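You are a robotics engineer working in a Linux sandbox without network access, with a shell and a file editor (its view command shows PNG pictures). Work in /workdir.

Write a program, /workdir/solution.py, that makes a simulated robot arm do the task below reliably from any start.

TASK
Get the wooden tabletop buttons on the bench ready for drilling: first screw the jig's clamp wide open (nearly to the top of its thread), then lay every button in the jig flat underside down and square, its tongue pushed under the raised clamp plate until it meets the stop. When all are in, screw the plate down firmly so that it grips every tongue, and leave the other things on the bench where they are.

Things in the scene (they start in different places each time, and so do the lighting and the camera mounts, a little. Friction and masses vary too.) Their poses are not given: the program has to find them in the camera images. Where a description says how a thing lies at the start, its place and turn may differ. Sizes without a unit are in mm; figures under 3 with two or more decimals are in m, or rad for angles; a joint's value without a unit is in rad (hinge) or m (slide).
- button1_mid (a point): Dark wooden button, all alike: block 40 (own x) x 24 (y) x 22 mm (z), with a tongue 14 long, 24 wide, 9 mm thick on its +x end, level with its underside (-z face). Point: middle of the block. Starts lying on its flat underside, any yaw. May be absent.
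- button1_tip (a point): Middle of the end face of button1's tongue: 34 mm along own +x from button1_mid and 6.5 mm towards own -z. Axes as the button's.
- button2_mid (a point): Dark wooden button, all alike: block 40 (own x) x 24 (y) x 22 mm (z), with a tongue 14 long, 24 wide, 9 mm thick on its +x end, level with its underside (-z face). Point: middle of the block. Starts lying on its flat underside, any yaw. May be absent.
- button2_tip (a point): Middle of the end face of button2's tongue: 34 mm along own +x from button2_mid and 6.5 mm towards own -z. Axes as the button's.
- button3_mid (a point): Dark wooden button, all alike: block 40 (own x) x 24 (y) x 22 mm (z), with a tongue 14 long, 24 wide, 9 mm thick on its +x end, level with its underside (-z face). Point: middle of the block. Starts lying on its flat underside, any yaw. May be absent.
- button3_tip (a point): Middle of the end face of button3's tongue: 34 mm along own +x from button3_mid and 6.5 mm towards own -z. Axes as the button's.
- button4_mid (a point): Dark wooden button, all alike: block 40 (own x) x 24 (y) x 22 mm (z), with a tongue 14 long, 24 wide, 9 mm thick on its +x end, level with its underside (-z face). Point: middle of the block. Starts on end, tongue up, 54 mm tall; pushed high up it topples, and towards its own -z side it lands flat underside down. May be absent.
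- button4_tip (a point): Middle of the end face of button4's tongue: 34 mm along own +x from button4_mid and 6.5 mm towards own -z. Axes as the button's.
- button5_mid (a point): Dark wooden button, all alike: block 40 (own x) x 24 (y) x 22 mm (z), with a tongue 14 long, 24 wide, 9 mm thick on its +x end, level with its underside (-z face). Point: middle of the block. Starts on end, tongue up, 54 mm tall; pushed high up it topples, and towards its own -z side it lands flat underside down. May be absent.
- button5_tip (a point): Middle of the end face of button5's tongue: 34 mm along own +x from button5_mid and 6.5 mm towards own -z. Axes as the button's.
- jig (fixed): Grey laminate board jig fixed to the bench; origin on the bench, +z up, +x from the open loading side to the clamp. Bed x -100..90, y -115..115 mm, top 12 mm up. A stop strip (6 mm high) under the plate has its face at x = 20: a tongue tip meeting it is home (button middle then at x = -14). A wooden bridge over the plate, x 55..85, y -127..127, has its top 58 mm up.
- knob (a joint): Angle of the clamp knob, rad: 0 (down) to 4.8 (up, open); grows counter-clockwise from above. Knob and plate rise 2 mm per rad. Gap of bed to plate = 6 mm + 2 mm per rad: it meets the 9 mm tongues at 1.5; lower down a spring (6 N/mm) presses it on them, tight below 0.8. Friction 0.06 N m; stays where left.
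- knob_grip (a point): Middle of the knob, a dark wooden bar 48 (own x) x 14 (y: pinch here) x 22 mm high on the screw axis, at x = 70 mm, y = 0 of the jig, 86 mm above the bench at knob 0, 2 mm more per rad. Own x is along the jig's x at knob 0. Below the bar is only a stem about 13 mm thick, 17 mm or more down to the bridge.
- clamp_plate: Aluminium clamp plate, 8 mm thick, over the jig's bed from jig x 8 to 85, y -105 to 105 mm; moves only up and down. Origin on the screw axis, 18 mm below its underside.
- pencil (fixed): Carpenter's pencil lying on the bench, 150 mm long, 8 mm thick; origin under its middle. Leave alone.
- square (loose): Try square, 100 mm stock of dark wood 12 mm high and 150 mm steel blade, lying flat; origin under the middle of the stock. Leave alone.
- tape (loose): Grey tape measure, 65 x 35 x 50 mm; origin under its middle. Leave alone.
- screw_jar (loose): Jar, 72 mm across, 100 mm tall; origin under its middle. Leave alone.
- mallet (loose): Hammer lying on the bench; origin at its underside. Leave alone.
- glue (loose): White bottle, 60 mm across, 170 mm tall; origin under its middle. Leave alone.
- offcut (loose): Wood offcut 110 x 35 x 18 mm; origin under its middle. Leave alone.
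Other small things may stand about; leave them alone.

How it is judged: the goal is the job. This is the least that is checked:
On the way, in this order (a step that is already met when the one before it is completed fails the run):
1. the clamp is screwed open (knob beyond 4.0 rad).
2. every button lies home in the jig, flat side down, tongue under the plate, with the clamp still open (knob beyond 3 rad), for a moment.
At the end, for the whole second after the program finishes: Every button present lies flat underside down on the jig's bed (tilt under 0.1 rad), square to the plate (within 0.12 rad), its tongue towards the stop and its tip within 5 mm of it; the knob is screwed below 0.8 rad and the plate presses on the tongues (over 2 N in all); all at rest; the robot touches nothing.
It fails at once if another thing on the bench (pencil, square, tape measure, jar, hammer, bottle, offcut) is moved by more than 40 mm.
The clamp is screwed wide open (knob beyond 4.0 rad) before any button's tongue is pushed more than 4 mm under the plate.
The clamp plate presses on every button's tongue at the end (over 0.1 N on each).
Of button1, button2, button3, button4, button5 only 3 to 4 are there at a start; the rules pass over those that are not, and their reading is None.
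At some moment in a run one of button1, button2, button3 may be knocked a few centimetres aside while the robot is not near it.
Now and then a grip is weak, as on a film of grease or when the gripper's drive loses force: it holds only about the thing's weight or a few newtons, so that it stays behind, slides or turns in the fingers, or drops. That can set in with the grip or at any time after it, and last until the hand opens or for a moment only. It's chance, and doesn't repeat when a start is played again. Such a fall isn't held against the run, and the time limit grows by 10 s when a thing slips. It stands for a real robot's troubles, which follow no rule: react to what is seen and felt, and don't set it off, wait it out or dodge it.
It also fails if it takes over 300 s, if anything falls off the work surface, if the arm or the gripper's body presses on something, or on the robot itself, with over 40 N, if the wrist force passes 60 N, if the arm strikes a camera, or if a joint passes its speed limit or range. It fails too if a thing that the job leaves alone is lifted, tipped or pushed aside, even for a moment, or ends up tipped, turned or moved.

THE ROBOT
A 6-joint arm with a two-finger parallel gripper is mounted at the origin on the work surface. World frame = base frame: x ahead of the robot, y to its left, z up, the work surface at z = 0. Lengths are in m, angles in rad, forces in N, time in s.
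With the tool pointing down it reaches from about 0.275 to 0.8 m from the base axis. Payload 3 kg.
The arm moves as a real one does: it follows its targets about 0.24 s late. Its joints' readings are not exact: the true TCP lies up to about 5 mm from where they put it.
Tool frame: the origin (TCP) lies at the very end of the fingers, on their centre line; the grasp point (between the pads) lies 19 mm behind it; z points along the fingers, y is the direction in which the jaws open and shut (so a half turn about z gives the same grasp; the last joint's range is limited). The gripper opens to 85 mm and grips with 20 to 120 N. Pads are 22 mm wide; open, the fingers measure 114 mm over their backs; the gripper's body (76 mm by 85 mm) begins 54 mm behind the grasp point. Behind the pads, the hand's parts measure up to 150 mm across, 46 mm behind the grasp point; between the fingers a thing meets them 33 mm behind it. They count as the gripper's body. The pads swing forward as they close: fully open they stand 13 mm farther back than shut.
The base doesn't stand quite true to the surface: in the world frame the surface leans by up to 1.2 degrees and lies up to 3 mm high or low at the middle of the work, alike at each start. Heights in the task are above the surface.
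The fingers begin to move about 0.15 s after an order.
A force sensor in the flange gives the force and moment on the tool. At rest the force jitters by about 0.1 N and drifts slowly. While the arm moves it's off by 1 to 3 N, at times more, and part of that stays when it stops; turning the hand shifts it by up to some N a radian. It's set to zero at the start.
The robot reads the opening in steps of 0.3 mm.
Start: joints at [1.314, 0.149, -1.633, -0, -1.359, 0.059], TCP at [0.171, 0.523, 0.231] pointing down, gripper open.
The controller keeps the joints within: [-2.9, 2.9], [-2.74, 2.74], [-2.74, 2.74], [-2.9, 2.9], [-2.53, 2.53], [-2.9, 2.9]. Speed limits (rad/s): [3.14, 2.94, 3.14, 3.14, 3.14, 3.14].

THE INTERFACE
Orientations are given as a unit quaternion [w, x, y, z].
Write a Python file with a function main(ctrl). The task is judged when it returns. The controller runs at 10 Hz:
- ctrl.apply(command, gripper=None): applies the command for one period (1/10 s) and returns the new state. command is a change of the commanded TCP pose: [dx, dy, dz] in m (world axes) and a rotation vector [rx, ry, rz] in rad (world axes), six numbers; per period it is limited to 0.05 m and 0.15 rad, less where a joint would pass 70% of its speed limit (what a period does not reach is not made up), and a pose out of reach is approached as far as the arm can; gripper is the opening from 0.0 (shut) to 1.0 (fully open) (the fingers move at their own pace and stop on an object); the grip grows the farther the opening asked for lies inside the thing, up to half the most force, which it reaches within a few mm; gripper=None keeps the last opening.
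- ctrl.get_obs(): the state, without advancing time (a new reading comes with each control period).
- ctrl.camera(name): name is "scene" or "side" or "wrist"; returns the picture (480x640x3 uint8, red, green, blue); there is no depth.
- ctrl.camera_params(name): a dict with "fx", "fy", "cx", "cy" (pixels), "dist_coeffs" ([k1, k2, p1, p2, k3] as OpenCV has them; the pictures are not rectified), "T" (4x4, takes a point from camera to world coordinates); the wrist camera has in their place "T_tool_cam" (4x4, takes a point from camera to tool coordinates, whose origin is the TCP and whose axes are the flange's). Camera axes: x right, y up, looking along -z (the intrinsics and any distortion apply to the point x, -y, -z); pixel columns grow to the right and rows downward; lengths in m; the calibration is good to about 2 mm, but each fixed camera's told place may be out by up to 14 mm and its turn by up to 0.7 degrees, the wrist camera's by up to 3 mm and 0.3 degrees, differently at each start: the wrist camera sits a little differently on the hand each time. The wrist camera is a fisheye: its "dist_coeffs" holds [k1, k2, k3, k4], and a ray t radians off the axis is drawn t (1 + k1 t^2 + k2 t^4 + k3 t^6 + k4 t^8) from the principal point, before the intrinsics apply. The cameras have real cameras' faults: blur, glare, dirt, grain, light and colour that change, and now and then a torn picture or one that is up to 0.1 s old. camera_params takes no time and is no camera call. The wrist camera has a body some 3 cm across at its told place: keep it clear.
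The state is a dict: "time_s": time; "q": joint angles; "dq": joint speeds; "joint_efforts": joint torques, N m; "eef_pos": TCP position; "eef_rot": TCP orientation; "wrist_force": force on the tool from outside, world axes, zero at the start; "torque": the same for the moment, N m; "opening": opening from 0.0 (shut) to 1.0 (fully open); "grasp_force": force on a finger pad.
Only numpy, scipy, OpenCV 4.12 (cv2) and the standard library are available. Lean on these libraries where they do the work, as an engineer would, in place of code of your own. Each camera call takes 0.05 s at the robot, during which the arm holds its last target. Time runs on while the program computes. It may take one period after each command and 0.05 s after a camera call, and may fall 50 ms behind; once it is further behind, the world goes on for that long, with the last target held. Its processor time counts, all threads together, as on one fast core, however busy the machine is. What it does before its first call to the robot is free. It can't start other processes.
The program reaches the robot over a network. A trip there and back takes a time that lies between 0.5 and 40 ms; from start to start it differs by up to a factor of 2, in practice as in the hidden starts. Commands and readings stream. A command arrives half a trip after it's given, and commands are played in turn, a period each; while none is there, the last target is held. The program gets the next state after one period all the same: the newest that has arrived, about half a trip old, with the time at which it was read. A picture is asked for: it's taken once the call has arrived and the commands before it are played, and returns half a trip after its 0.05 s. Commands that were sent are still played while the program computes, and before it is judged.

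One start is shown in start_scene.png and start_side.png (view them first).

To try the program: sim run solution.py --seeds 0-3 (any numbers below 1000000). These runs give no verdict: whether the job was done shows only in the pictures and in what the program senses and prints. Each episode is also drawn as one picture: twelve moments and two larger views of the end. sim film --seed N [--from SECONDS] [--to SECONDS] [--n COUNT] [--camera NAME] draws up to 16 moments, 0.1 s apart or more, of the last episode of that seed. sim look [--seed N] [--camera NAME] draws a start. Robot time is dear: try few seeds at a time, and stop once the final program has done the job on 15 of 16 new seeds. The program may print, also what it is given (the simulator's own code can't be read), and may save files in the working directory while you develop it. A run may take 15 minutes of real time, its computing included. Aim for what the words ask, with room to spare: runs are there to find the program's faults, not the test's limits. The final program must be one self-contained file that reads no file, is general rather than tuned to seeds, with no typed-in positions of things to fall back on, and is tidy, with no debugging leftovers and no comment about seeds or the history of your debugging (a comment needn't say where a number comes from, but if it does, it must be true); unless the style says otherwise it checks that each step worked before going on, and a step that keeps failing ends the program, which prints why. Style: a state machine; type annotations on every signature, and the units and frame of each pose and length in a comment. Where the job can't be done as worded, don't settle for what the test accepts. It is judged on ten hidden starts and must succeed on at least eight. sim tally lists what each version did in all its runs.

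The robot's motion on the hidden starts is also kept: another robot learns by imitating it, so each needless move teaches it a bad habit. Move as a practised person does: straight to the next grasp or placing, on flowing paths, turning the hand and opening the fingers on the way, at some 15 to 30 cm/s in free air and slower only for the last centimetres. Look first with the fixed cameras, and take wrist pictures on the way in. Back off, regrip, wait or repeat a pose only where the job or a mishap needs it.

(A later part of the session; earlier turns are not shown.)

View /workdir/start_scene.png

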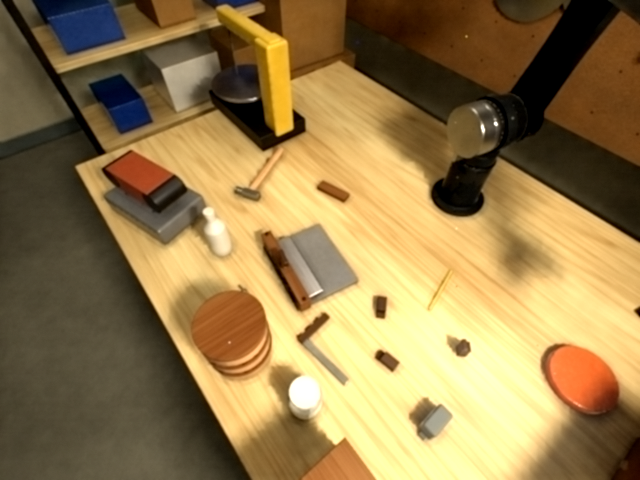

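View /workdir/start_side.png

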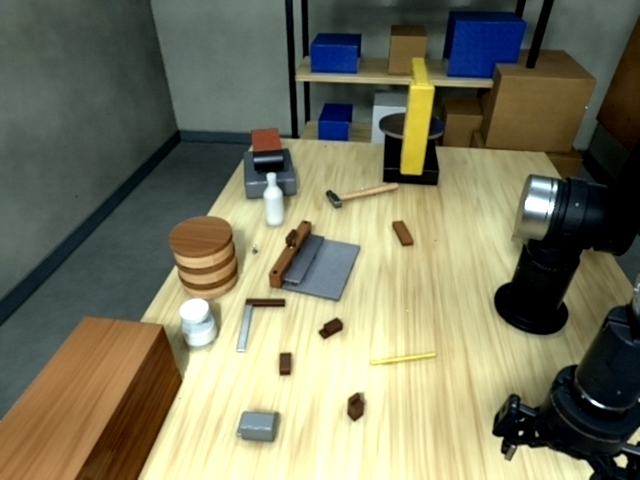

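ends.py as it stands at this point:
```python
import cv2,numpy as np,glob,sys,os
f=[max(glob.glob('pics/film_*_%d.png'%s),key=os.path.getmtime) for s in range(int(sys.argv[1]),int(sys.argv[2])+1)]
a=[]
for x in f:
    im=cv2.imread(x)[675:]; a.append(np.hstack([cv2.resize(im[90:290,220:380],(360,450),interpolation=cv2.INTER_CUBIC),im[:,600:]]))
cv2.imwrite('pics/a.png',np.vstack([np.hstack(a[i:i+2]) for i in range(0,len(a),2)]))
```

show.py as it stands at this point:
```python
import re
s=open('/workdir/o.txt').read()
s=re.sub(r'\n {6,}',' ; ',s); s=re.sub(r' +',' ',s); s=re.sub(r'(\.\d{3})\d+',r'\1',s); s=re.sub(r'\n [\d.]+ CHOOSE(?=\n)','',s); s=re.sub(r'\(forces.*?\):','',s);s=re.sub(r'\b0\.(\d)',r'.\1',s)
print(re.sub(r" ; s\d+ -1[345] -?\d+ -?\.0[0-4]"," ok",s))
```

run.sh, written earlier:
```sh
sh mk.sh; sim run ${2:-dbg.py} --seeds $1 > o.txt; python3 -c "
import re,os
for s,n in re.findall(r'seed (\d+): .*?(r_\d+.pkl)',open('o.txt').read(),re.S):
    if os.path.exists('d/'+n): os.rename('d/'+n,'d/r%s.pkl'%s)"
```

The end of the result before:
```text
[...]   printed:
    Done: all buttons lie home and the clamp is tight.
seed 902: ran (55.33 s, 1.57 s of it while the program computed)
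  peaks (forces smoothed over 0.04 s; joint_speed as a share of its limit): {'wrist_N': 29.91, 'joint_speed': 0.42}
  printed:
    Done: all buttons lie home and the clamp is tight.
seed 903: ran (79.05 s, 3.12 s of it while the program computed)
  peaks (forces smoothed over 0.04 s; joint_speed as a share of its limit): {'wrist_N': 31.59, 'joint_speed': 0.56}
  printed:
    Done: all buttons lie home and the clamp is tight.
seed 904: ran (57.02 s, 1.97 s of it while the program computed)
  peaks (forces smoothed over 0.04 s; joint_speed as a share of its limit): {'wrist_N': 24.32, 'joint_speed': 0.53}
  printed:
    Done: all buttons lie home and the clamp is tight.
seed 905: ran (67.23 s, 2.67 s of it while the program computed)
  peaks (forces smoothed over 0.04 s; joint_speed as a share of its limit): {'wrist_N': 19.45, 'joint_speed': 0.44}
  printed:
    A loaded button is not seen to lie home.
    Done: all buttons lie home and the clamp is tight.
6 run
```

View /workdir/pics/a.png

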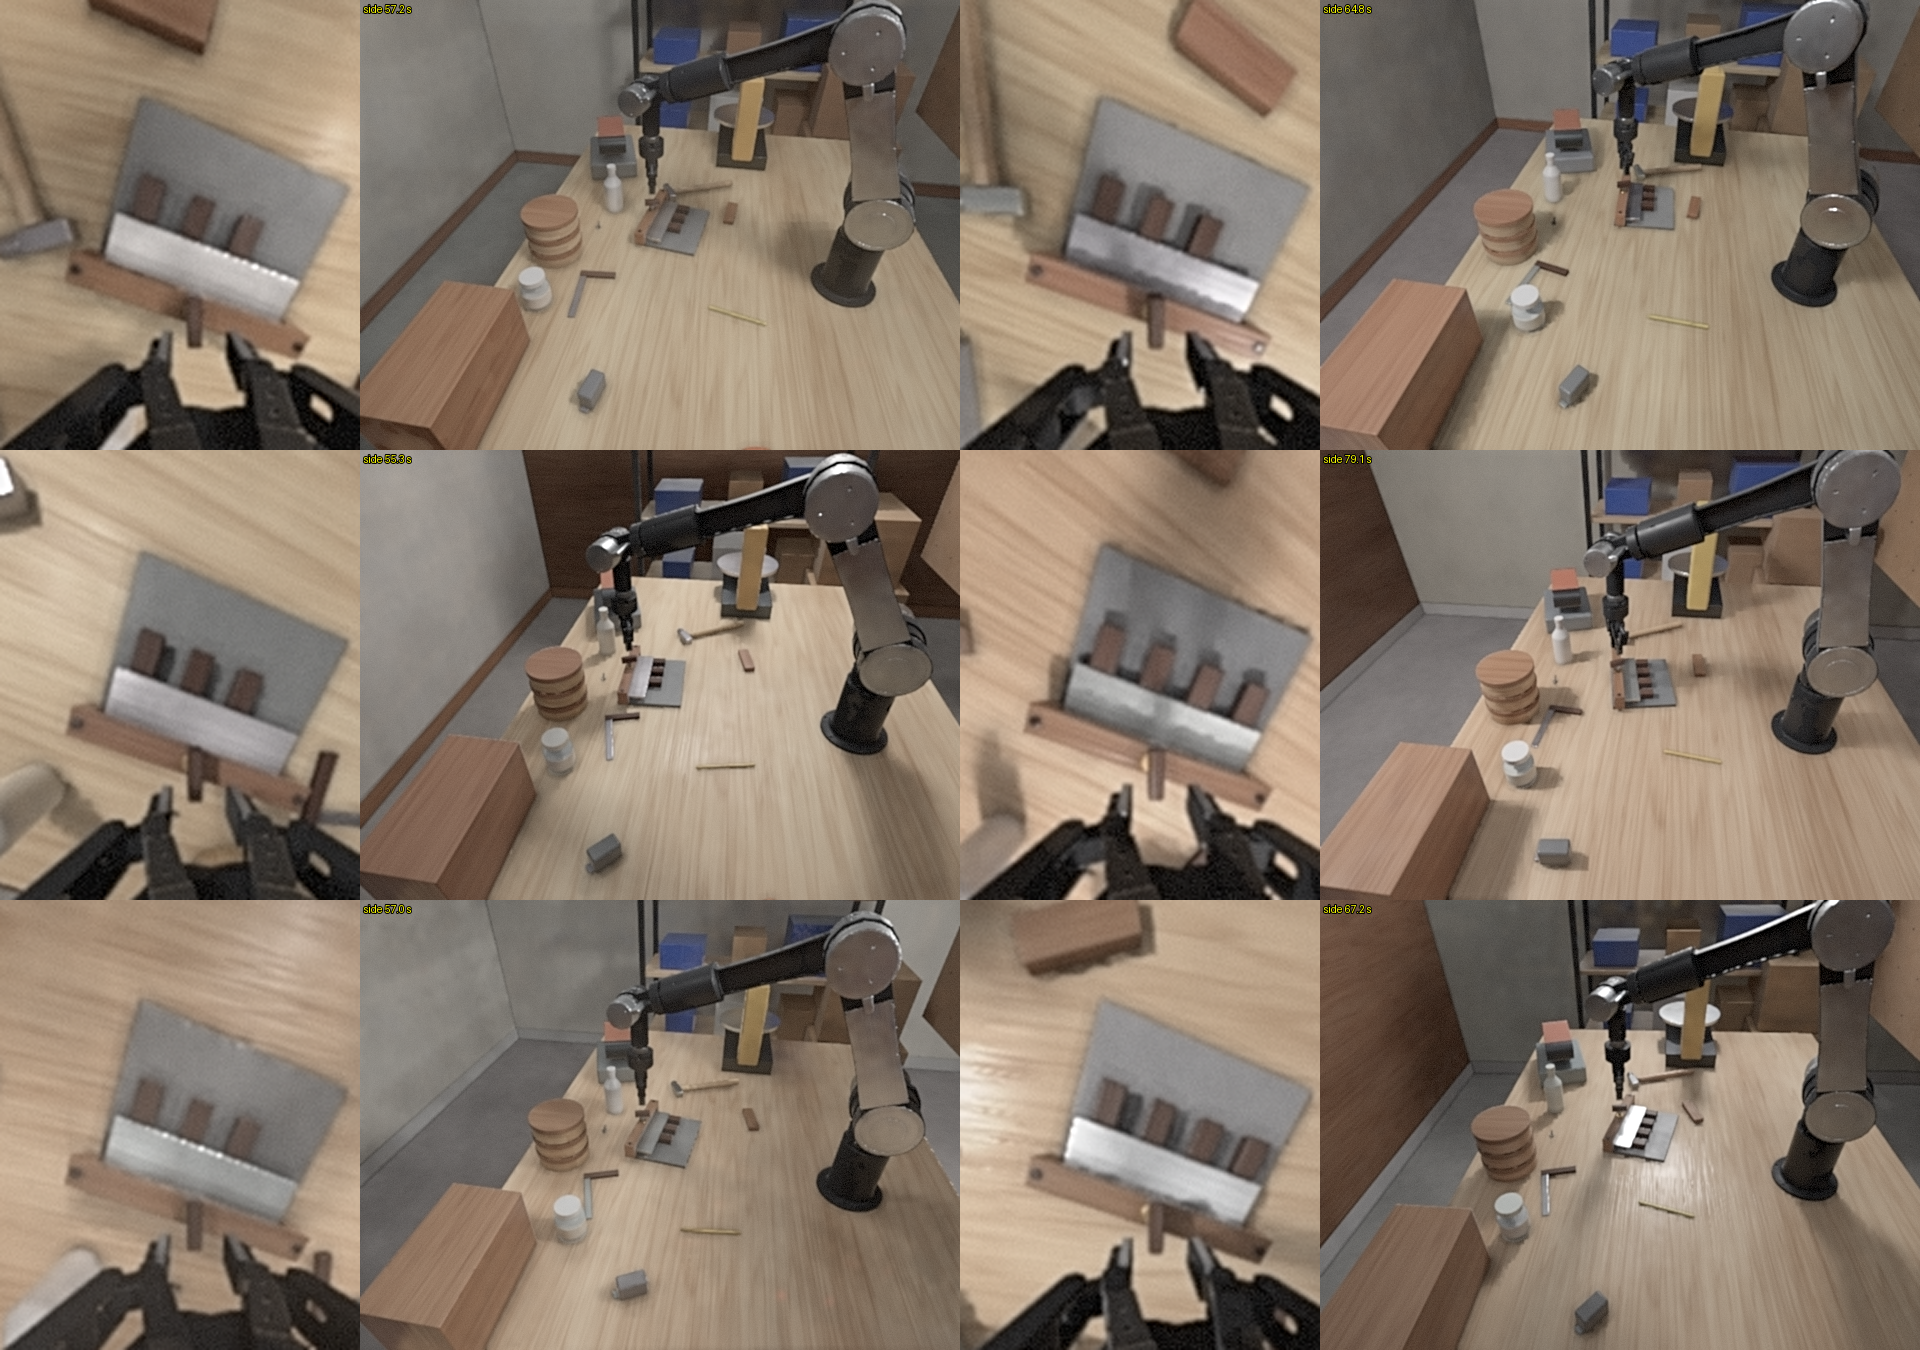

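```bash
cd /workdir && sim run solution.py --seeds 906-911 | grep -v drawn; python3 ends.py 906 911
```

View /workdir/pics/a.png

```text
seed 906: ran (58.38 s, 2.97 s of it while the program computed)
  peaks (forces smoothed over 0.04 s; joint_speed as a share of its limit): {'wrist_N': 26.34, 'joint_speed': 0.51}
  printed:
    Done: all buttons lie home and the clamp is tight.
seed 907: ran (51.11 s, 1.47 s of it while the program computed)
  peaks (forces smoothed over 0.04 s; joint_speed as a share of its limit): {'wrist_N': 23.63, 'joint_speed': 0.57}
  printed:
    Done: all buttons lie home and the clamp is tight.
seed 908: ran (52.71 s, 1.57 s of it while the program computed)
  peaks (forces smoothed over 0.04 s; joint_speed as a share of its limit): {'wrist_N': 23.14, 'joint_speed': 0.55}
  printed:
    Done: all buttons lie home and the clamp is tight.
seed 909: ran (64.45 s, 1.92 s of it while the program computed)
  peaks (forces smoothed over 0.04 s; joint_speed as a share of its limit): {'wrist_N': 20.61, 'joint_speed': 0.54}
  printed:
    Done: all buttons lie home and the clamp is tight.
seed 910: ran (55.37 s, 1.8 s of it while the program computed)
  peaks (forces smoothed over 0.04 s; joint_speed as a share of its limit): {'wrist_N': 25.43, 'joint_speed': 0.42}
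  printed:
    Done: all buttons lie home and the clamp is tight.
seed 911: stopped at 45.73 s: the force at the wrist passed 60 N (45.73 s, 3.2 s of it while the program computed)
  peaks (forces smoothed over 0.04 s; joint_speed as a share of its limit): {'wrist_N': 60.49, 'joint_speed': 0.44}
  printed:
    A loaded button is not seen to lie home.
    LOAD: something is in the way
    NUDGE: the hand met something
6 run
```

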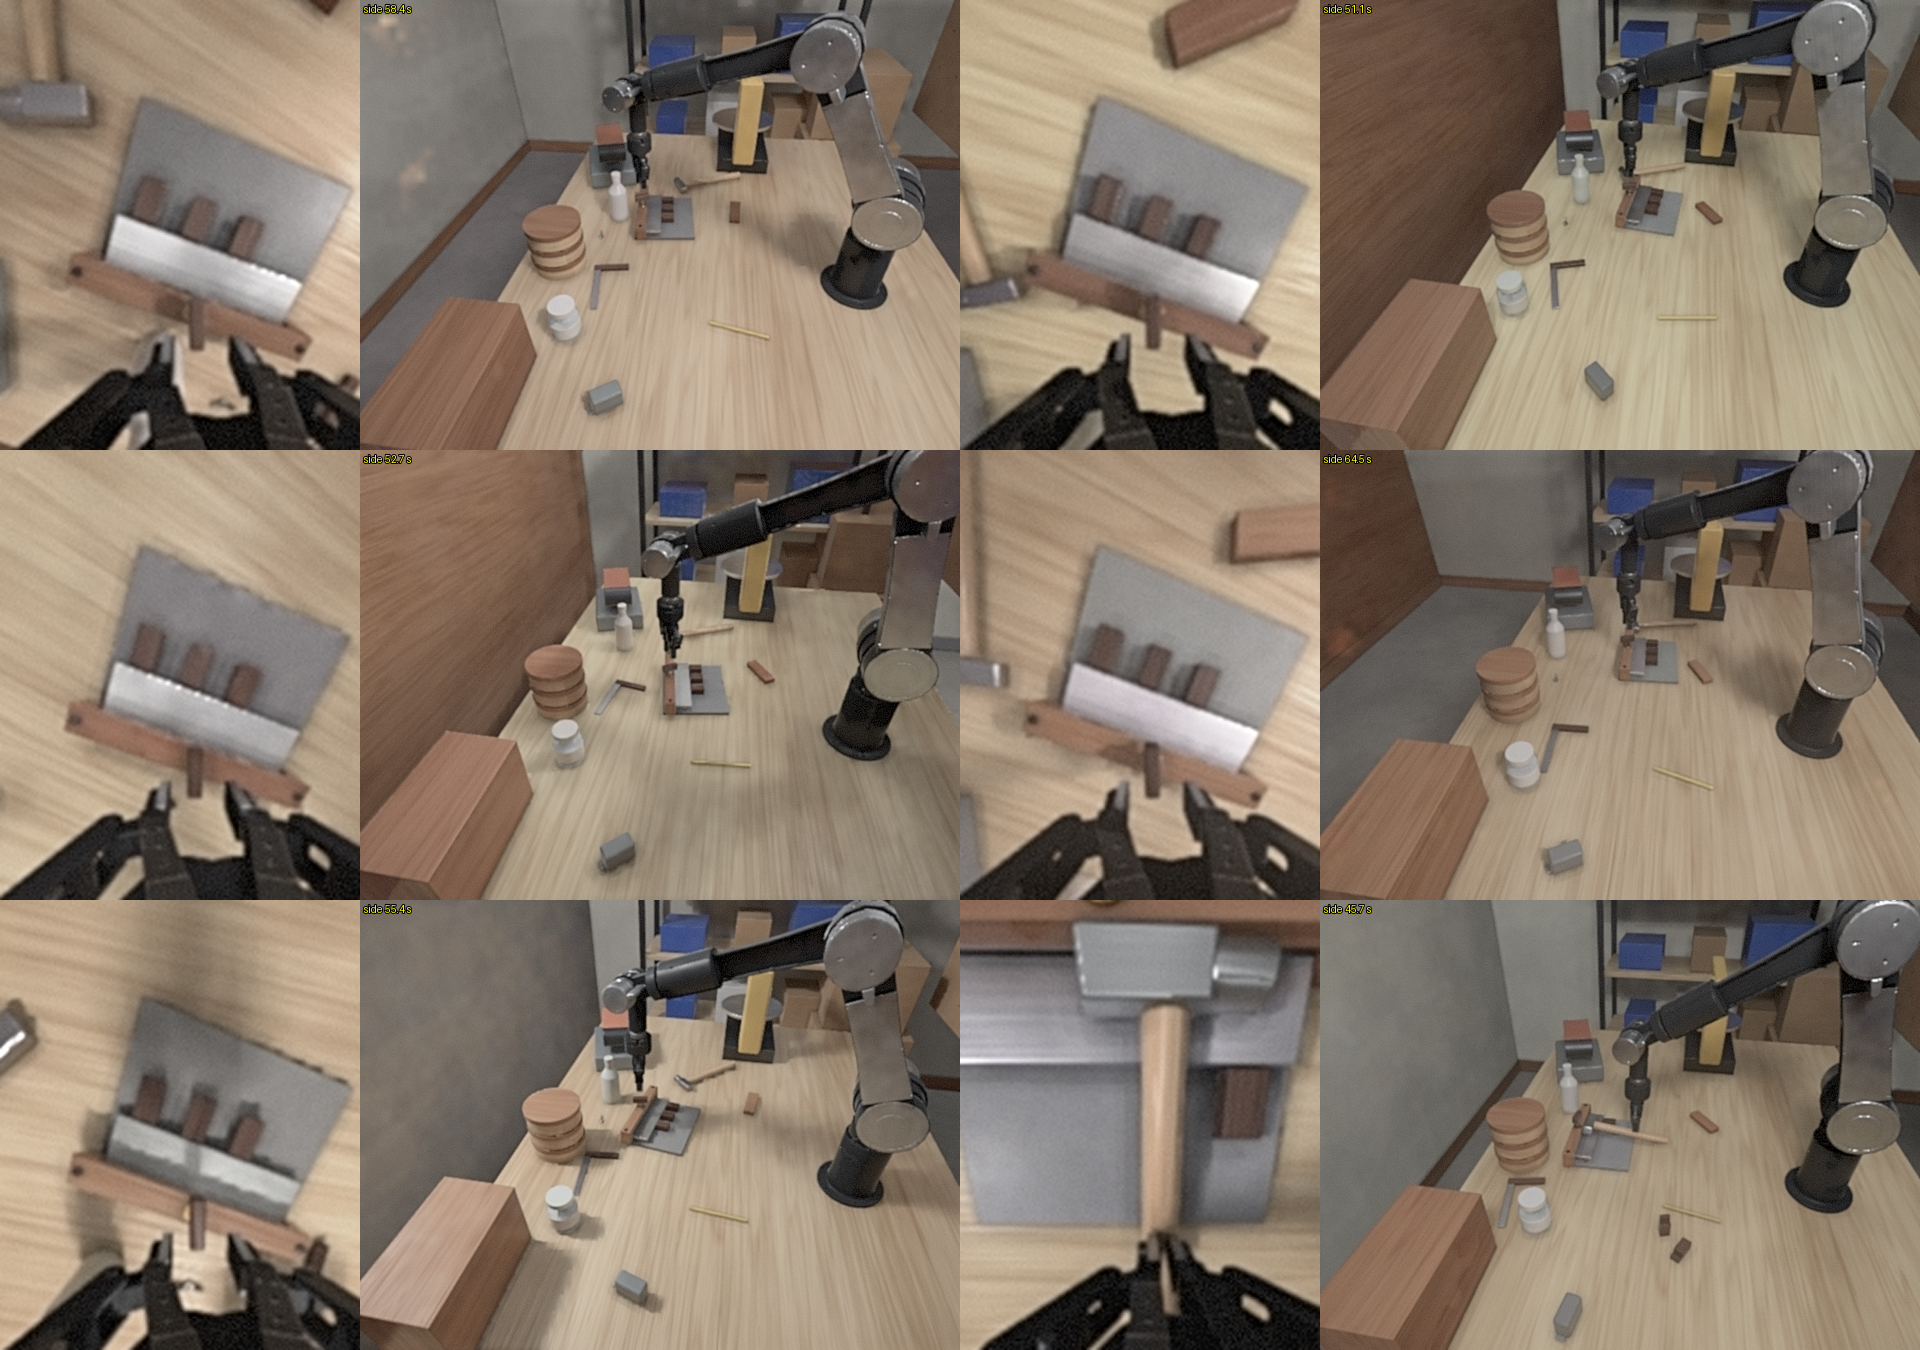

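```bash
cd /workdir && sim film --seed 911 --from 10 --to 40 --n 16 --camera wrist; sed -n 1,290p p2.py
```

```bash
cd /workdir && sed -n 290,540p p4.py
```

```text
picture: /workdir/pics/part_9_911.png
# ------------------------------------------------------------------- buttons

HEADINGS = np.linspace(-np.pi, np.pi, 60, endpoint=False)
PATCH_CELL = 1.25 * MM      # m, raster of a close-up, square to the line of sight
PATCH_SIZE = 60             # cells across a silhouette
PATCH_PLAY = 8              # cells a silhouette may shift each way
CERTAIN, LIKELY, POSSIBLE = 0.80, 0.75, 0.60    # matches from which a spot is rated a button


@dataclass
class Sighting:
    """How well one dark spot in one picture matches each rest and heading."""
    match: dict[Rest, Array]    # up to 1, per heading
    place: dict[Rest, Array]    # best origin per heading (m, bench)

    def quality(self) -> float:
        return max(match.max() for match in self.match.values())


@dataclass(eq=False)
class Button:
    rest: Rest
    pose: Array                 # m, rad, bench
    quality: float = 0.0        # of its match with the pictures, up to 1
    rough: bool = False         # placed by the first survey alone, like the clutter
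    doubtful: bool = False      # may yet turn out to be something else

    def resembles(self, other: Button) -> bool:
        return (self.rest is other.rest and self.distance(other.pose) < 20 * MM
                and abs(wrap(self.pose[3] - other.pose[3])) < 0.4)

    def unlikely(self) -> bool:
        return self.doubtful and self.quality < LIKELY

    def on_bed(self) -> bool:
        return self.pose[2] > BED_TOP / 2

    def distance(self, point: Array) -> float:
        """Level distance (m) from a point (m, bench)."""
        return float(np.linalg.norm(self.pose[:2] - point[:2]))


def lightness(view: View, raster: Array) -> Array:
    """The picture on a raster (m, bench) in one channel, in which red-brown is darkest."""
    red, green, _ = cv2.split(cv2.GaussianBlur(view.colours(raster), None, 0.7) + 6)
    return green * (green / red) ** 1.5


def dark_spots(view: View, area: Sequence[float]) -> Array:
    """Middles (m, bench) of button-sized dark spots in `area`, clearest first."""
    step = 3 * MM
    raster = plane_grid(area, step, 16 * MM)
    green = lightness(view, raster)
    ground = cv2.morphologyEx(cv2.blur(green, (5, 5)), cv2.MORPH_CLOSE, np.ones((23, 23)))
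    dark = (0.9 - green / ground).clip(0)
    dark /= ndimage.maximum_filter(dark, 21).clip(0.3)
    blob = cv2.GaussianBlur(dark, None, 4.0) - cv2.GaussianBlur(dark, None, 8.0)
    peaks = (blob == ndimage.maximum_filter(blob, 9)) & (blob > 0.17)
    spots = raster[peaks][np.argsort(-blob[peaks])]
    return spots[~view.behind_hand(spots)]


def silhouette(cells: Array, size: int) -> Array:
    """Square picture (0..255) of a button whose corners lie at `cells` from its middle."""
    fine = np.rint(4 * cells + 2 * size - 0.5).astype(np.int32)
    canvas = np.zeros((4 * size, 4 * size), np.uint8)
    for part in (fine[:8], fine[8:]):
        cv2.fillConvexPoly(canvas, cv2.convexHull(part), 255)
    return cv2.resize(cv2.resize(canvas, None, fx=0.5, fy=0.5), None, fx=0.5, fy=0.5)


def outflow(log_light: Array, seen: Array) -> Array:
    """A map whose sum over a shape is the length of its outline that is brighter outside."""
    slope = np.array(np.gradient(log_light)) * seen
    slope /= np.hypot(*slope) + 0.03
    return np.gradient(slope[0], axis=0) + np.gradient(slope[1], axis=1)


def patch_length(view: View, spot: Array) -> float:
    """Length (m), across the line of sight, of the dark patch at `spot` (m, bench)."""
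    cell = 2 * MM
    cells = np.dstack(np.meshgrid(*[np.arange(-45, 46)] * 2))
    raster = spot + cell * cells @ np.linalg.svd((spot - view.eye)[None])[2][1:]
    green = lightness(view, raster)
    core = np.linalg.norm(cells, axis=2) < 5.5
    dark = green < 0.65 * np.percentile(green[core], 60) + 0.35 * np.percentile(green, 65)
    dark[dark] = ~view.behind_hand(raster[dark])
    labels, _ = ndimage.label(ndimage.binary_opening(dark, iterations=2))
    if not labels[core].any():
        return np.inf
    patch = np.argwhere(labels == 1 + np.bincount(labels[core])[1:].argmax())
    return 2 * cell * cv2.minEnclosingCircle(np.float32(patch))[1]


def sight(view: View, spot: Array, floor: float, rests: Sequence[Rest]) -> Sighting:
    """Correlate the button's silhouettes with the picture around `spot` (m, bench)."""
    ray = (spot - view.eye) / np.linalg.norm(spot - view.eye)
    across = np.linalg.svd(ray[None])[2][1:]
    span = PATCH_SIZE + 2 * PATCH_PLAY
    cells = np.dstack(np.meshgrid(*[np.arange(span) - (span - 1) / 2] * 2))
    raster = spot + PATCH_CELL * cells @ across
    green = lightness(view, raster)
    seen = ~view.behind_hand(raster.reshape(-1, 3)).reshape(green.shape)
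    ground = np.percentile(green[seen], 65)
    wood = np.percentile(green[np.linalg.norm(cells, axis=2) < 9], 70)
    dark = ((ground - green) * seen / max(ground - wood, 1.0)).clip(0.35, 0.9)
    flow = outflow(np.log(green + 0.15 * ground), seen)
    windows, flows = [sliding_window_view(np.float32(layer), (PATCH_SIZE, PATCH_SIZE))
                      .reshape(-1, PATCH_SIZE ** 2) for layer in (dark, flow)]
    play = np.arange(-PATCH_PLAY, PATCH_PLAY + 1)
    shifts = np.dstack(np.meshgrid(play, play)).reshape(-1, 2) * PATCH_CELL @ across
    rim = cv2.getStructuringElement(cv2.MORPH_ELLIPSE, (11, 11))
    pixel = np.linalg.norm(spot - view.eye) / view.matrix[0, 0] / PATCH_CELL
    sighting = Sighting({}, {})
    for rest in rests:
        model = BUTTON_CORNERS[rest]
        middle = 0.85 * model[:8].mean(0) + 0.15 * model[8:].mean(0)
        scale = (floor + middle[2] - view.eye[2]) / (spot[2] - view.eye[2])
        shapes, masks = [], []
        for heading in HEADINGS:
            rays = (model - middle) @ rot_z(heading).T + scale * (spot - view.eye)
            flat = rays @ across.T / (rays @ ray)[:, None] * ((spot - view.eye) @ ray)
            shape = silhouette(flat / PATCH_CELL, PATCH_SIZE)
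            shapes.append(cv2.GaussianBlur(shape, (5, 5), 0.45 * pixel).ravel())
            masks.append(cv2.dilate(shape, rim).ravel() > 127)
        shapes, masks = np.float32(shapes), np.float32(masks)
        length = np.hypot(*np.gradient(shapes.reshape(-1, *shape.shape), axis=(1, 2))).sum((1, 2))
        edge_match = flows @ shapes.T / length
        count = masks.sum(1)
        shapes -= masks * (shapes.sum(1) / count)[:, None]
        spread = windows ** 2 @ masks.T - (windows @ masks.T) ** 2 / count
        area_match = windows @ shapes.T / np.sqrt(spread.clip(1.0) * (shapes ** 2).sum(1))
        match = (area_match + edge_match) / 2
        sighting.match[rest] = match.max(0)
        rays = spot + shifts[match.argmax(0)] - view.eye
        sighting.place[rest] = (view.eye + rays * (floor + middle[2] - view.eye[2]) / rays[:, 2:]
                                - [rot_z(heading) @ middle for heading in HEADINGS])
    return sighting


def identify(sightings: Sequence[Sighting], bias: Button | None = None,
             trust: bool = False) -> Button:
    """The rest and heading that suit the clear sightings best, placed as in the first one.

    Near ties go to the rest and heading of `bias`; wider ones too if there is `trust` in it.
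    """
    rests = list(sightings[0].match)
    top = max(each.quality() for each in sightings)
    matches = np.array([[each.match[rest] for each in sightings if each.quality() > top - 0.15]
                        for rest in rests])
    misfit = np.log(1.0 - matches).mean(1)
    misfit[[rest not in UPRIGHT for rest in rests]] += 0.04
    if bias is not None:
        misfit[rests.index(bias.rest), abs(wrap(HEADINGS - bias.pose[3])) < 0.7] -= (
            (0.4 if trust else 0.08) / matches.shape[1])
    which, turn = np.unravel_index(misfit.argmin(), misfit.shape)
    best = np.sort(matches[which, :, turn])[-2:]
    return Button(rests[which], np.r_[sightings[0].place[rests[which]][turn], HEADINGS[turn]],
                  float(best.mean() - 0.05 * (len(best) == 1)))


def floor_under(point: Array, jig: Array) -> float:
    """Height (m) of the bed or the bench under a point (m, bench)."""
    return BED_TOP if inside(to_local(jig, point)[:2], [BED[:, :2]]) else 0.0


def open_spots(view: View, area: Sequence[float], jig: Array, known: Sequence[Button]) -> Array:
    """The dark spots (m, bench) within reach that are neither the clamp nor a known button."""
    spots = dark_spots(view, area)
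    local = to_local(jig, spots)
    keep = ~rays_hit(local, to_local(jig, view.eye) - local, CLAMP_BULK)
    keep &= abs(np.hypot(*spots.T[:2]) - np.mean(REACH)) < np.ptp(REACH) / 2
    for button in known:
        keep &= ~inside(to_local(button.pose, spots), BUTTON[button.rest], 8 * MM)
    return spots[keep]


def nearest_spot(spots: Array, point: Array, radius: float) -> Array | None:
    """The spot nearest to `point` (m, bench), if within `radius` (m)."""
    distances = np.linalg.norm((spots - point[:3])[:, :2], axis=1)
    return spots[distances.argmin()] if (distances < radius).any() else None


def find_buttons(views: Sequence[View], jig: Array, known: Sequence[Button], decoys: Array,
                 rests: Sequence[Rest], most: int, breathe: Callable[[], None]) -> list[Button]:
    """Read the `most` clearest dark spots of each view as buttons; best match first.

    Spots at `known` buttons and at `decoys` (m, bench) are passed over.
    `breathe` is called between pieces of work, so that the arm can go on moving.
    """
    spots = []
    for view in views:
        spots.append(open_spots(view, WORK_AREA, jig, known))
        breathe()
    buttons, tried = [], set()
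    fresh = [[spot for spot in each if nearest_spot(decoys, spot, 18 * MM) is None]
             for each in spots]
    for lead in [spot for each in fresh for spot in each[:most]]:
        if tuple(lead) in tried:
            continue
        sightings = []
        for view, each in zip(views, spots):
            spot = nearest_spot(each, lead, 32 * MM)
            if spot is not None:
                tried.add(tuple(spot))
                sightings.append(sight(view, spot, floor_under(lead, jig), rests))
                too_long = np.interp(patch_length(view, spot), [73 * MM, 88 * MM], [0, 0.14])
                for match in sightings[-1].match.values():
                    match -= too_long
                breathe()
        buttons.append(identify(sorted(sightings, key=lambda each: -each.quality())))
    distinct = []
    for button in sorted(buttons, key=lambda each: -each.quality):
        button.doubtful = button.quality < CERTAIN
        apart = 42 * MM if button.doubtful else 23 * MM
        if all(other.distance(button.pose) > apart for other in [*known, *distinct]):
            distinct.append(button)
    return distinct


def refine(view: View, button: Button) -> float:
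    """Move a button onto its outline nearby, and return the mean edge strength along that."""
    def fit(start: Array, shift: float) -> tuple[Array, float]:
        return fit_outline(view, BUTTON[button.rest], start, [shift, shift, 0, 0.12], 1.5 * MM)

    button.pose, support = fit(button.pose, 3 * MM)
    # A shadow may have drawn it aside, and a flat one looks much the same end for end.
    rivals = [(button.pose, 10 * MM)]
    if button.rest is Rest.FLAT:
        rivals.append((compose(button.pose, [12 * MM, 0, 0, np.pi]), 4 * MM))
    for start, shift in rivals:
        pose, rival_support = fit(start, shift)
        if rival_support > support + 0.05:
            button.pose, support = pose, rival_support
    return support


def find_again(views: Sequence[View], jig: Array, known: Sequence[Button], rests: Sequence[Rest],
               expected: Button, trust: bool, least_support: float) -> Button | None:
    """The button that the first view shows nearest to the `expected` one, if there is any.

    If only its edges show it, their mean strength must be over `least_support`.
    """
    near = to_bench(expected.pose, [5 * MM, 0, 16 * MM])
    area = np.repeat(near[:2], 2) + 0.13 * np.array([-1, 1, -1, 1])
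    leads, *others = [open_spots(view, area, jig, known) for view in views]
    leads = sorted(leads, key=lambda spot: np.linalg.norm(spot - near))[:3]
    best = None
    for lead in [*leads, near]:     # glare can hide the spot and yet leave the outline
        spots = [lead, *[nearest_spot(each, lead, 25 * MM) for each in others]]
        button = identify([sight(view, spot, floor_under(lead, jig), rests)
                           for view, spot in zip(views, spots) if spot is not None],
                          expected, trust)
        if button.quality < 0.55 or any(each.distance(button.pose) < 18 * MM for each in known):
            continue
        support = refine(views[0], button)
        needed = 0.42
        if expected.unlikely() or not button.resembles(expected):
            # The end of a longer thing can pass for a button, but part of its outline is missing.
            long = not button.on_bed() and patch_length(views[0], lead) > 75 * MM
            needed = max(1.18 - button.quality, 0.6 if long else 0.47)
        print('    support %.2f/%.2f' % (support, needed), end='')  #DBG
        if support > needed:
            best, least_support = button, support + 0.03
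            break
    if best is not None and best.resembles(expected):
        return best
    # Gloss or shadow can spoil the silhouette, so try the expected pose on the edges alone.
    pose, _ = fit_outline(views[0], BUTTON[expected.rest], expected.pose,
                          [14 * MM, 14 * MM, 0, 0.3], 1.5 * MM)
    button = Button(expected.rest, pose)
    support = refine(views[0], button)
    print('    direct %.2f' % support, end='')  #DBG
    return button if support > least_support else best


def find_overlooked(view: View, jig: Array, known: Sequence[Button]) -> Button | None:
    """A button that a wrist picture shows clearly, too far from the `known` to be one of them."""
    area = np.repeat(view.eye[:2], 2) + 0.2 * np.array([-1, 1, -1, 1])      # m, bench
    spots = [spot for spot in open_spots(view, area, jig, known)
             if all(other.distance(spot) > 70 * MM for other in known)]
    for spot in spots[:3]:
        if floor_under(spot, jig) == 0 and patch_length(view, spot) < 75 * MM:
            button = identify([sight(view, spot, 0.0, UPRIGHT)])
            print('    o%.2f' % button.quality, end='')  #DBG
            if button.quality > 0.6 and refine(view, button) > max(0.55, 1.25 - button.quality):
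                return replace(button, quality=LIKELY, doubtful=True)
    return None
```

```text
        view, jig = self.look_at_jig(6 * MM)
        left_at = self.knob
        self.update_knob(view, jig)
        if self.knob > left_at + 0.25:
            print("The knob sprang back: a tongue must be lying high.")
            self.unseat(self.seated)
            return State.OPEN_CLAMP
        over_row = to_local(jig, view.eye)[0] < KNOB_X      # else the clamp and the hand hide it
        if over_row and not self.check_seats(view, jig, strict=False) and self.loose:
            return State.OPEN_CLAMP     # one is seen astray, not merely lost in glare
        return State.DONE if self.knob < KNOB_TIGHT_ENOUGH else State.CLOSE_CLAMP

    # ---- looking

    def fixed_views(self) -> list[View]:
        """New pictures from the fixed cameras, their places corrected by the jig's."""
        views = [self.arm.look(name) for name in self.jig_as_seen]
        for view, pose in zip(views, self.jig_as_seen.values()):
            view.eye += (self.jig - pose)[:3]
        return views

    def correct_map(self, error: Array) -> None:
        """Shift what only the fixed cameras have placed by their `error` (m, bench) nearby."""
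        self.clutter.corner += error[:2]
        for button in self.loose:
            if button.rough:
                button.pose[:2] += error[:2]

    def pin_down_jig(self) -> tuple[View, Array]:
        """A wrist picture and the jig's bench pose in it, sought widely around the rough one."""
        starts = self.jig + [[x, y, 0, 0] for x in (-20 * MM, 20 * MM) for y in (-20 * MM, 20 * MM)]
        for least in (0.5, 0.47, 0.44):
            view = self.arm.look("wrist")
            jig, support = max([fit_jig(view, start, self.knob, [26 * MM, 26 * MM, 2 * MM, 0.05])
                                for start in starts], key=lambda fit: fit[1])
            print('    jig', jig, round(support, 2))  #DBG
            if support > least:
                return view, jig
        raise Failure("the wrist camera cannot find the jig")

    def look_at_jig(self, doubt: float) -> tuple[View, Array]:
        """A wrist picture and the jig's bench pose in it, sought `doubt` (m) around the known.

        The two differ by as much as the hand has moved since the picture was taken.
        """
        for least in (0.5, 0.48, 0.45, 0.42, 0.38):
            view = self.arm.look("wrist")
            jig, support = fit_jig(view, self.jig, self.knob, [doubt, doubt, 12 * MM, 0.02])
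            if support < .52: print('    jig', round(support, 2))  #DBG
            if support > least:
                return view, jig
            self.arm.step()
        raise Failure("the wrist camera cannot make out the jig")

    def update_knob(self, view: View, jig: Array) -> bool:
        """Read the knob's angle; return False, and keep the reckoned one, if it is unclear."""
        angle, support = read_knob([view], jig, self.knob)
        print('    knob', round(self.knob, 2), round(angle, 2), round(support, 2))  #DBG
        clear = support > 0.48
        if clear:
            self.knob = angle
        return clear

    def read_bed(self, view: View, jig: Array) -> list[Array]:
        """Poses (m, rad, jig frame) of the buttons on the bed, even under a smudge on the lens.

        `jig` is the jig's bench pose (m, rad) as `view` has it.
        """
        def near(button: Button, local: Array) -> bool:
            return button.distance(compose(self.jig, local)) < 10 * MM

        places = scan_bed(view, jig)
        known = [each for each in self.seated + self.loose if each.on_bed()]
        if len(places) < len(known):
            missed = [each for each in known if not any(near(each, local) for local in places)]
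            places += [local for local in scan_bed(view, jig, gain=2.2)
                       if any(near(each, local) for each in missed)]
        return places

    def least_supports(self, expected: Button) -> tuple[float, float]:
        """Edge strength that confirms a button, at the first look and at the second."""
        if expected.unlikely():
            spare = len(self.loose + self.seated) > self.count
            return (0.55, 0.53) if spare and expected.rest is not Rest.END else (0.51, 0.49)
        staged = expected.rest is Rest.END and expected.on_bed()
        return (0.35, 0.33) if staged else (0.45, 0.39)

    def locate(self, view: View, expected: Button, least_support: float) -> Button | None:
        """A close look at a button; the fixed cameras help if it does not lie as expected."""
        if expected.on_bed() and expected.rest is Rest.FLAT:
            jig, _ = fit_jig(view, self.jig, self.knob, [4 * MM, 4 * MM, 4 * MM, 0.01])
            places = self.read_bed(view, jig)
            places.sort(key=lambda local: expected.distance(compose(self.jig, local)))
            if places and expected.distance(compose(self.jig, places[0])) < 22 * MM:
                self.note_bed(places[1:], view, strict=False, but=expected)
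                return Button(Rest.FLAT, compose(self.jig, places[0]))
        others = [each for each in self.loose + self.seated if each is not expected]
        rests = UPRIGHT if expected.rest in UPRIGHT else list(Rest)
        if not self.regripping:
            found = find_again([view], self.jig, others, rests, expected, True, least_support)
            if found is not None and found.resembles(expected):
                return found
            print('    surprise', found)  #DBG
        return find_again([view, *self.fixed_views()], self.jig, others, list(Rest), expected,
                          False, least_support)

    def look_around(self, view: View) -> None:
        """Place the chosen button's neighbours afresh, and list one that the survey has missed."""
        self.neighbour_astray = False
        for other in self.loose:
            if (other is not self.button and not other.on_bed() and not other.unlikely()
                    and other.distance(self.button.pose) < 0.12):
                known = [each for each in self.loose + self.seated if each is not other]
                seen = find_again([view], self.jig, known, [other.rest], other, True, 0.5)
                print('    nb', other, '->', seen)  #DBG
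                if seen is None or seen.distance(other.pose) > 65 * MM:
                    self.neighbour_astray = True
                elif not seen.resembles(other):
                    other.pose, other.rough = seen.pose, False
        sure = [each for each in self.loose + self.seated if not each.unlikely()]
        if len(sure) < MOST_BUTTONS:
            new = find_overlooked(view, self.jig, self.loose + self.seated)
            print('    new', new)  #DBG
            if new is not None:
                self.loose.sort(key=Button.unlikely)
                self.loose = [new, *self.loose][:MOST_BUTTONS - len(self.seated)]

    def find_loose(self, views: list[View], rests: Sequence[Rest], most: int) -> None:
        """Renew the list of buttons still to load from the `most` clearest spots per view."""
        decoys = self.refuted if self.vain_searches > 1 else np.vstack([self.refuted, self.decoys])
        found = find_buttons(views, self.jig, self.seated, decoys, rests, most, self.arm.breathe)
        print('   ', *found[:4], sep=' | ')  #DBG
        found = self.plausible(found, POSSIBLE if self.vain_searches else LIKELY)
        unvisited = [each for each in self.loose if each.rough and each.doubtful
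                     and all(other.distance(each.pose) > 45 * MM for other in found)]
        self.loose = (found + unvisited)[:MOST_BUTTONS - len(self.seated)]

    def plausible(self, buttons: Sequence[Button], least: float) -> list[Button]:
        """Of `buttons` (best first), those with a match over `least` that are not too tall."""
        kept = []
        for button in buttons:
            limit = Clutter.TALL if button.doubtful else np.inf     # m on the clutter map
            if button.unlikely() and len(kept + self.seated) >= self.count:
                limit = BUTTON_CORNERS[button.rest][:, 2].max() + 33 * MM
            if button.quality > least and self.clutter.height(button.pose[None])[0] < limit:
                kept.append(button)
        return kept

    def accounted_for(self) -> int:
        return sum(not each.doubtful for each in self.seated + self.loose)

    def file_button(self, button: Button) -> bool:
        """List a button as seated or as loose; return whether it is seated."""
        local = relative(self.jig, button.pose)
        home = button.rest is Rest.FLAT and lies_home(local) and not self.must_reseat(local[1])
        (self.seated if home else self.loose).append(button)
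        return home

    def note_bed(self, places: list[Array], view: View, strict: bool,
                 but: Button | None = None) -> list[Button]:
        """Update the lists from a scan of the bed (`places`: m, rad, jig), but for one button.

        Unless `strict`, a button keeps its place until it is clearly seen in another.
        Returns those that keep their places without having been seen.
        """
        found = [Button(Rest.FLAT, compose(self.jig, local)) for local in places]
        most = max(self.count, self.accounted_for())
        unmatched = []
        for known in self.seated + self.loose:
            if known is but or not known.on_bed():
                continue
            top = to_bench(known.pose, BUTTON_CORNERS[known.rest][1:8:2])
            unreadable = known.rest is not Rest.FLAT or view.behind_hand(top).mean() > 0.3
            same = [each for each in found
                    if each.distance(known.pose) < (20 * MM if unreadable else 5 * MM)]
            if unreadable or (same and not strict):
                found = [each for each in found if each not in same]
            else:
                unmatched.append(known)
        unmatched.sort(key=lambda known: min([known.distance(each.pose) for each in found] or [0]))
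        outdated = unmatched if strict else unmatched[:len(found)]
        self.seated = [each for each in self.seated if each not in outdated]
        self.loose = [each for each in self.loose if each not in outdated]
        for button in found[:most - self.accounted_for()]:
            self.file_button(button)
        return unmatched[len(outdated):]

    def check_seats(self, view: View, jig: Array, strict: bool) -> bool:
        """Whether all loaded buttons lie home; a second picture confirms any that doesn't.

        `jig` is the jig's bench pose (m, rad) as `view` has it.
        """
        loaded = len(self.seated)
        self.count = max(self.count, loaded)
        self.note_bed(self.read_bed(view, jig), view, strict)
        if len(self.seated) < loaded:
            self.arm.settle(1.5 * MM)
            view, jig = self.look_at_jig(6 * MM)
            self.loose = [each for each in self.loose
                          if not each.on_bed() or each.rest is not Rest.FLAT]
            self.note_bed(self.read_bed(view, jig), view, strict=False)
        if len(self.seated) < loaded:
            print("A loaded button is not seen to lie home.")
        return len(self.seated) >= loaded

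    # ---- planning

    def must_reseat(self, y: float) -> bool:
        return any(abs(y - other) <= 12 * MM for other in self.to_reseat)

    def unseat(self, buttons: Sequence[Button]) -> None:
        """Have seated buttons drawn back and pushed home again."""
        self.to_reseat = [to_local(self.jig, each.pose[:3])[1] for each in buttons]
        self.loose += buttons
        self.seated = [each for each in self.seated if each not in buttons]

    def free_lane(self, button: Button) -> float | None:
        """Jig y (m) with room for a button: the nearest if it is on the bed, else the farthest."""
        lanes = np.r_[LANES, np.linspace(-LANE_LIMIT, LANE_LIMIT, 91)]
        free = np.ones(len(lanes), bool)
        for other in self.seated + self.loose:
            y = to_local(self.jig, to_bench(other.pose, BUTTON_CORNERS[other.rest]))[:, 1]
            if other is not button and other.on_bed():
                free &= (lanes < y.min() - LANE_ROOM) | (lanes > y.max() + LANE_ROOM)
        distance = abs(lanes - to_local(self.jig, button.pose[:3])[1])
        irregular = np.arange(len(lanes)) >= len(LANES)
        cost = distance + 0.05 * irregular if button.on_bed() else irregular - distance
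        return float(lanes[free][cost[free].argmin()]) if free.any() else None

    def hand_over(self, x: float, y: float, lift: float) -> Array:
        """Hand pose (bench) that has the button square at jig `x`, `y`, `lift` over the bed (m)."""
        hand = self.grip.hand(compose(self.jig, [x, y, BED_TOP + lift, 0]))
        if self.grip.lean:
            taken = self.grip.hand(np.zeros(4))
            held = hand_turn(taken).inv().apply(BUTTON_CORNERS[self.button.rest] - taken[:3])
            hand[4] *= -1
            hand[2] = BED_TOP + lift - hand_turn(hand).apply(held)[:, 2].min()
        return self.arm.within_wrist(hand)

    def skyline(self, points: Array, but: Button | None) -> Array:
        """Top (m) of whatever stands at points (m, bench), but for one button."""
        heights = self.clutter.height(points)
        things = [(self.jig, [BED, *CLAMP_BULK])]
        things += [(each.pose, BUTTON[each.rest]) for each in self.loose + self.seated
                   if each is not but]
        for pose, solids in things:
            local = to_local(pose, points)[:, :2]
            for solid in solids:
                top = pose[2] + solid[1, 2]
                heights = np.maximum(heights, top * inside(local, [solid[:, :2]]))
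        return heights
```

View /workdir/pics/part_9_911.png

```bash
cd /workdir && sh run.sh 911; python3 show.py; cat dbgtail*; cat sh.py; ls *.pkl | wc -l; ls; cat t18.py
```

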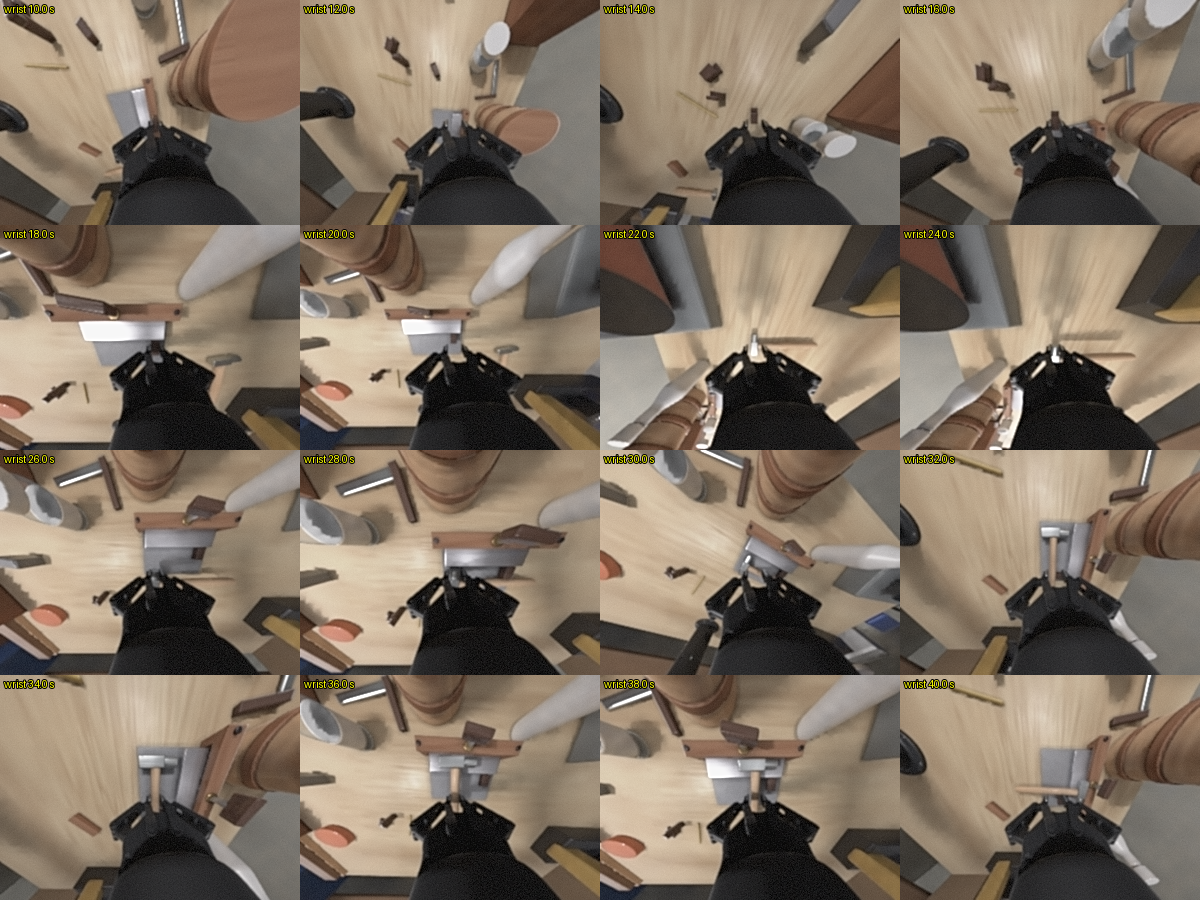

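```text
seed 911: stopped at 53.15 s: the force at the wrist passed 60 N (53.15 s, 4.31 s of it while the program computed)
 peaks  {'wrist_N': 61.75, 'joint_speed': .47}
 printed:
 r_915692.pkl
 .0 SURVEY ; | [ .624 -.098 -0. .024] | 1.083 | [ .001 -.001 .000] | FLAT 365 252 1.05 q0.91 | FLAT 539 188 1.99 q0.89 | END 410 207 -1.36 q0.88 | FLAT 557 -453 -1.36 q0.80 | FLAT 586 409 1.36 q0.60 ; jig [ .618 -.099 -.000 .011] .63 ; knob 1.57 .77 .58
 4.5 OPEN_CLAMP ; grip 13.7 10 ; knob 4.54 4.56 .66
 11.2 INSPECT ; support .74/.42 FLAT 533 186 1.99 q0.89 -> FLAT 535 188 2.02 q0.86 ; cost .0
 13.5 LOAD ; grip 23.4 22 ; short -.0
 19.7 CHECK ok
 19.8 INSPECT ; direct .46 FLAT 553 -452 -1.36 q0.80 -> FLAT 552 -458 -1.39 q0.00 ; cost .0
 21.7 LOAD ; grip 23.9 50 ok ; short 3.3
 28.6 CHECK ; s36 -40 -78 -.05 ; s48 -50 -37 1.63 ; s47 -51 27 1.58 ; s41 -49 -68 1.66 ; s44 -51 -4 1.61 ok ; s60 -53 44 -1.58
 A loaded button is not seen to lie home.
 29.1 INSPECT ; s41 -40 -78 -.01 ; s54 -52 -22 1.59 ; s49 -52 45 -1.56 ; FLAT 567 -104 1.63 q0.00 -> FLAT 567 -122 1.60 q0.00 ; cost .0
 31.5 LOAD ; grip 23.6 32 ok ; s33 -12 -26 -.02
 LOAD: something is in the way
 36.6 RECOVER
 36.9 INSPECT ; s29 -62 -34 -.00 ; s36 -14 -36 -.05 ; s71 -15 -77 .07 ; direct .15 s38 -16 -71 .56 ; s47 -67 -31 -.03 ; s46 -21 -31 .01 ; FLAT 567 -122 1.60 q0.00 -> FLAT 552 -132 -.01 q0.00 ; cost .0
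 40.2 LOAD ; grip 23.9 40 ; s21 -18 -84 -.40 ; s15 -91 114 1.34 ; s35 -8 -90 -.05 ; s13 -22 -58 .02 ; s10 -85 103 -.22 ok ; s25 -56 -53 -.01 ; s21 -24 -29 -.03 ok ; s25 -56 -53 -.01 ; s22 -34 -28 -.24 ; s16 -84 -19 -.38
 LOAD: something is in the way
 48.2 RECOVER
 49.5 SEARCH ; | FLAT 359 250 1.05 q0.90 | END 404 204 -1.36 q0.87 | RIGHT 578 412 2.51 q0.59 | FLAT 706 -79 1.68 q0.40 ; s46 -59 -23 .10 ; s42 -19 -19 .04 ok
 50.8 INSPECT ok ; s44 -56 -29 -.07 ; FLAT 560 -124 .11 q0.00 -> FLAT 563 -130 -.06 q0.00 ; cost .0
 52.1 NUDGE
 NUDGE: something is in the way
 53.0 RECOVER
seed 911 drawn, picture: /workdir/pics/film_179_911.png
1 run


import pickle
np.set_printoptions(precision=4,suppress=True,linewidth=200)
LOG=[];SHOTS=[]
Button.__repr__=lambda b:'%s %.0f %.0f %.2f q%.2f'%(b.rest.name,*b.pose[:2]*1e3,b.pose[3],b.quality)
_look=Arm.look
def look(self,c):
    v=_look(self,c); d=dict(v.__dict__); d['image']=v.image.astype('u1'); SHOTS.append((self.obs['time_s'],c,d)); return v
Arm.look=look
_main=main
def main(ctrl):
    n='r_%d.pkl'%(ctrl.camera_params('scene')['T'][0][3]*1e6); print(n)
    try: _main(ctrl)
    finally: pickle.dump((np.array(LOG),SHOTS[:58]),open('/workdir/d/'+n,'wb'))
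import sys,pickle,numpy as np,cv2
L,S=pickle.load(open('d/r%s.pkl'%sys.argv[1],'rb'))
o=[]
for t,c,d in S:
    if float(sys.argv[2])<=t<=float(sys.argv[3]) and (c=='wrist' or len(sys.argv)>4):
        im=cv2.resize(d['image'][130:340,195:475] if c=='wrist' else d['image'],(480,360),interpolation=cv2.INTER_CUBIC); cv2.putText(im,'%.1f'%t,(4,20),0,.7,(255,0,0),2);o.append(im)
o=o[:16]
while len(o)%4:o.append(im*0)
cv2.imwrite('pics/a.png',np.vstack([np.hstack(o[i:i+4]) for i in range(0,len(o),4)])[...,::-1])
0
after.txt
base.py
before.txt
cap.py
cmp.py
d
dbg.py
dbgtail.py
dev.py
e.py
e1.py
e2.py
ed.py
ends.py
i1.py
i2.py
i3.py
i4.py
i5.py
inj1.py
inj2.py
inj3.py
inj4.py
lg.py
lib.py
lint.py
mk.sh
o.txt
p1.py
p2.py
p3.py
p4.py
pics
run.sh
sh.py
show.py
solution.py
start_scene.png
start_side.png
sv.py
sv_tail.py
t1.py
t10.py
t11.py
t12.py
t13.py
t14.py
t15.py
t16.py
t17.py
t18.py
t19.py
t2.py
t20.py
t21.py
t22.py
t23.py
t24.py
t25.py
t26.py
t3.py
t4.py
t5.py
t6.py
t7.py
t8.py
t9.py
v600.py
v800.py
v900.py
from dev import *
import solution as S
from solution import *
from multiprocessing import Pool
def one(seed):
    views=[v for t,c,v in shots(S,seed)][:2]; poses,_=find_jig(views[:2]); jig=np.mean(poses,0)
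    for v,p in zip(views,poses): v.eye+=(jig-p)[:3]
    F=find_buttons(views,jig,[],np.zeros((0,3)),UPRIGHT,7,lambda:None)
    C=Clutter(views[:2],jig,[b for b in F if not b.doubtful],lambda:None)
    return seed,sum(not b.doubtful for b in F),['%s %.0f %.0f q%.2f h%.0f'%(b.rest.name,*b.pose[:2]*1e3,b.quality,C.height(b.pose[None])[0]*1e3) for b in F if b.doubtful and b.quality>.6]
for r in Pool(4).map(one,[702]): print(*r)
ls: cannot access '*.pkl': No such file or directory
```

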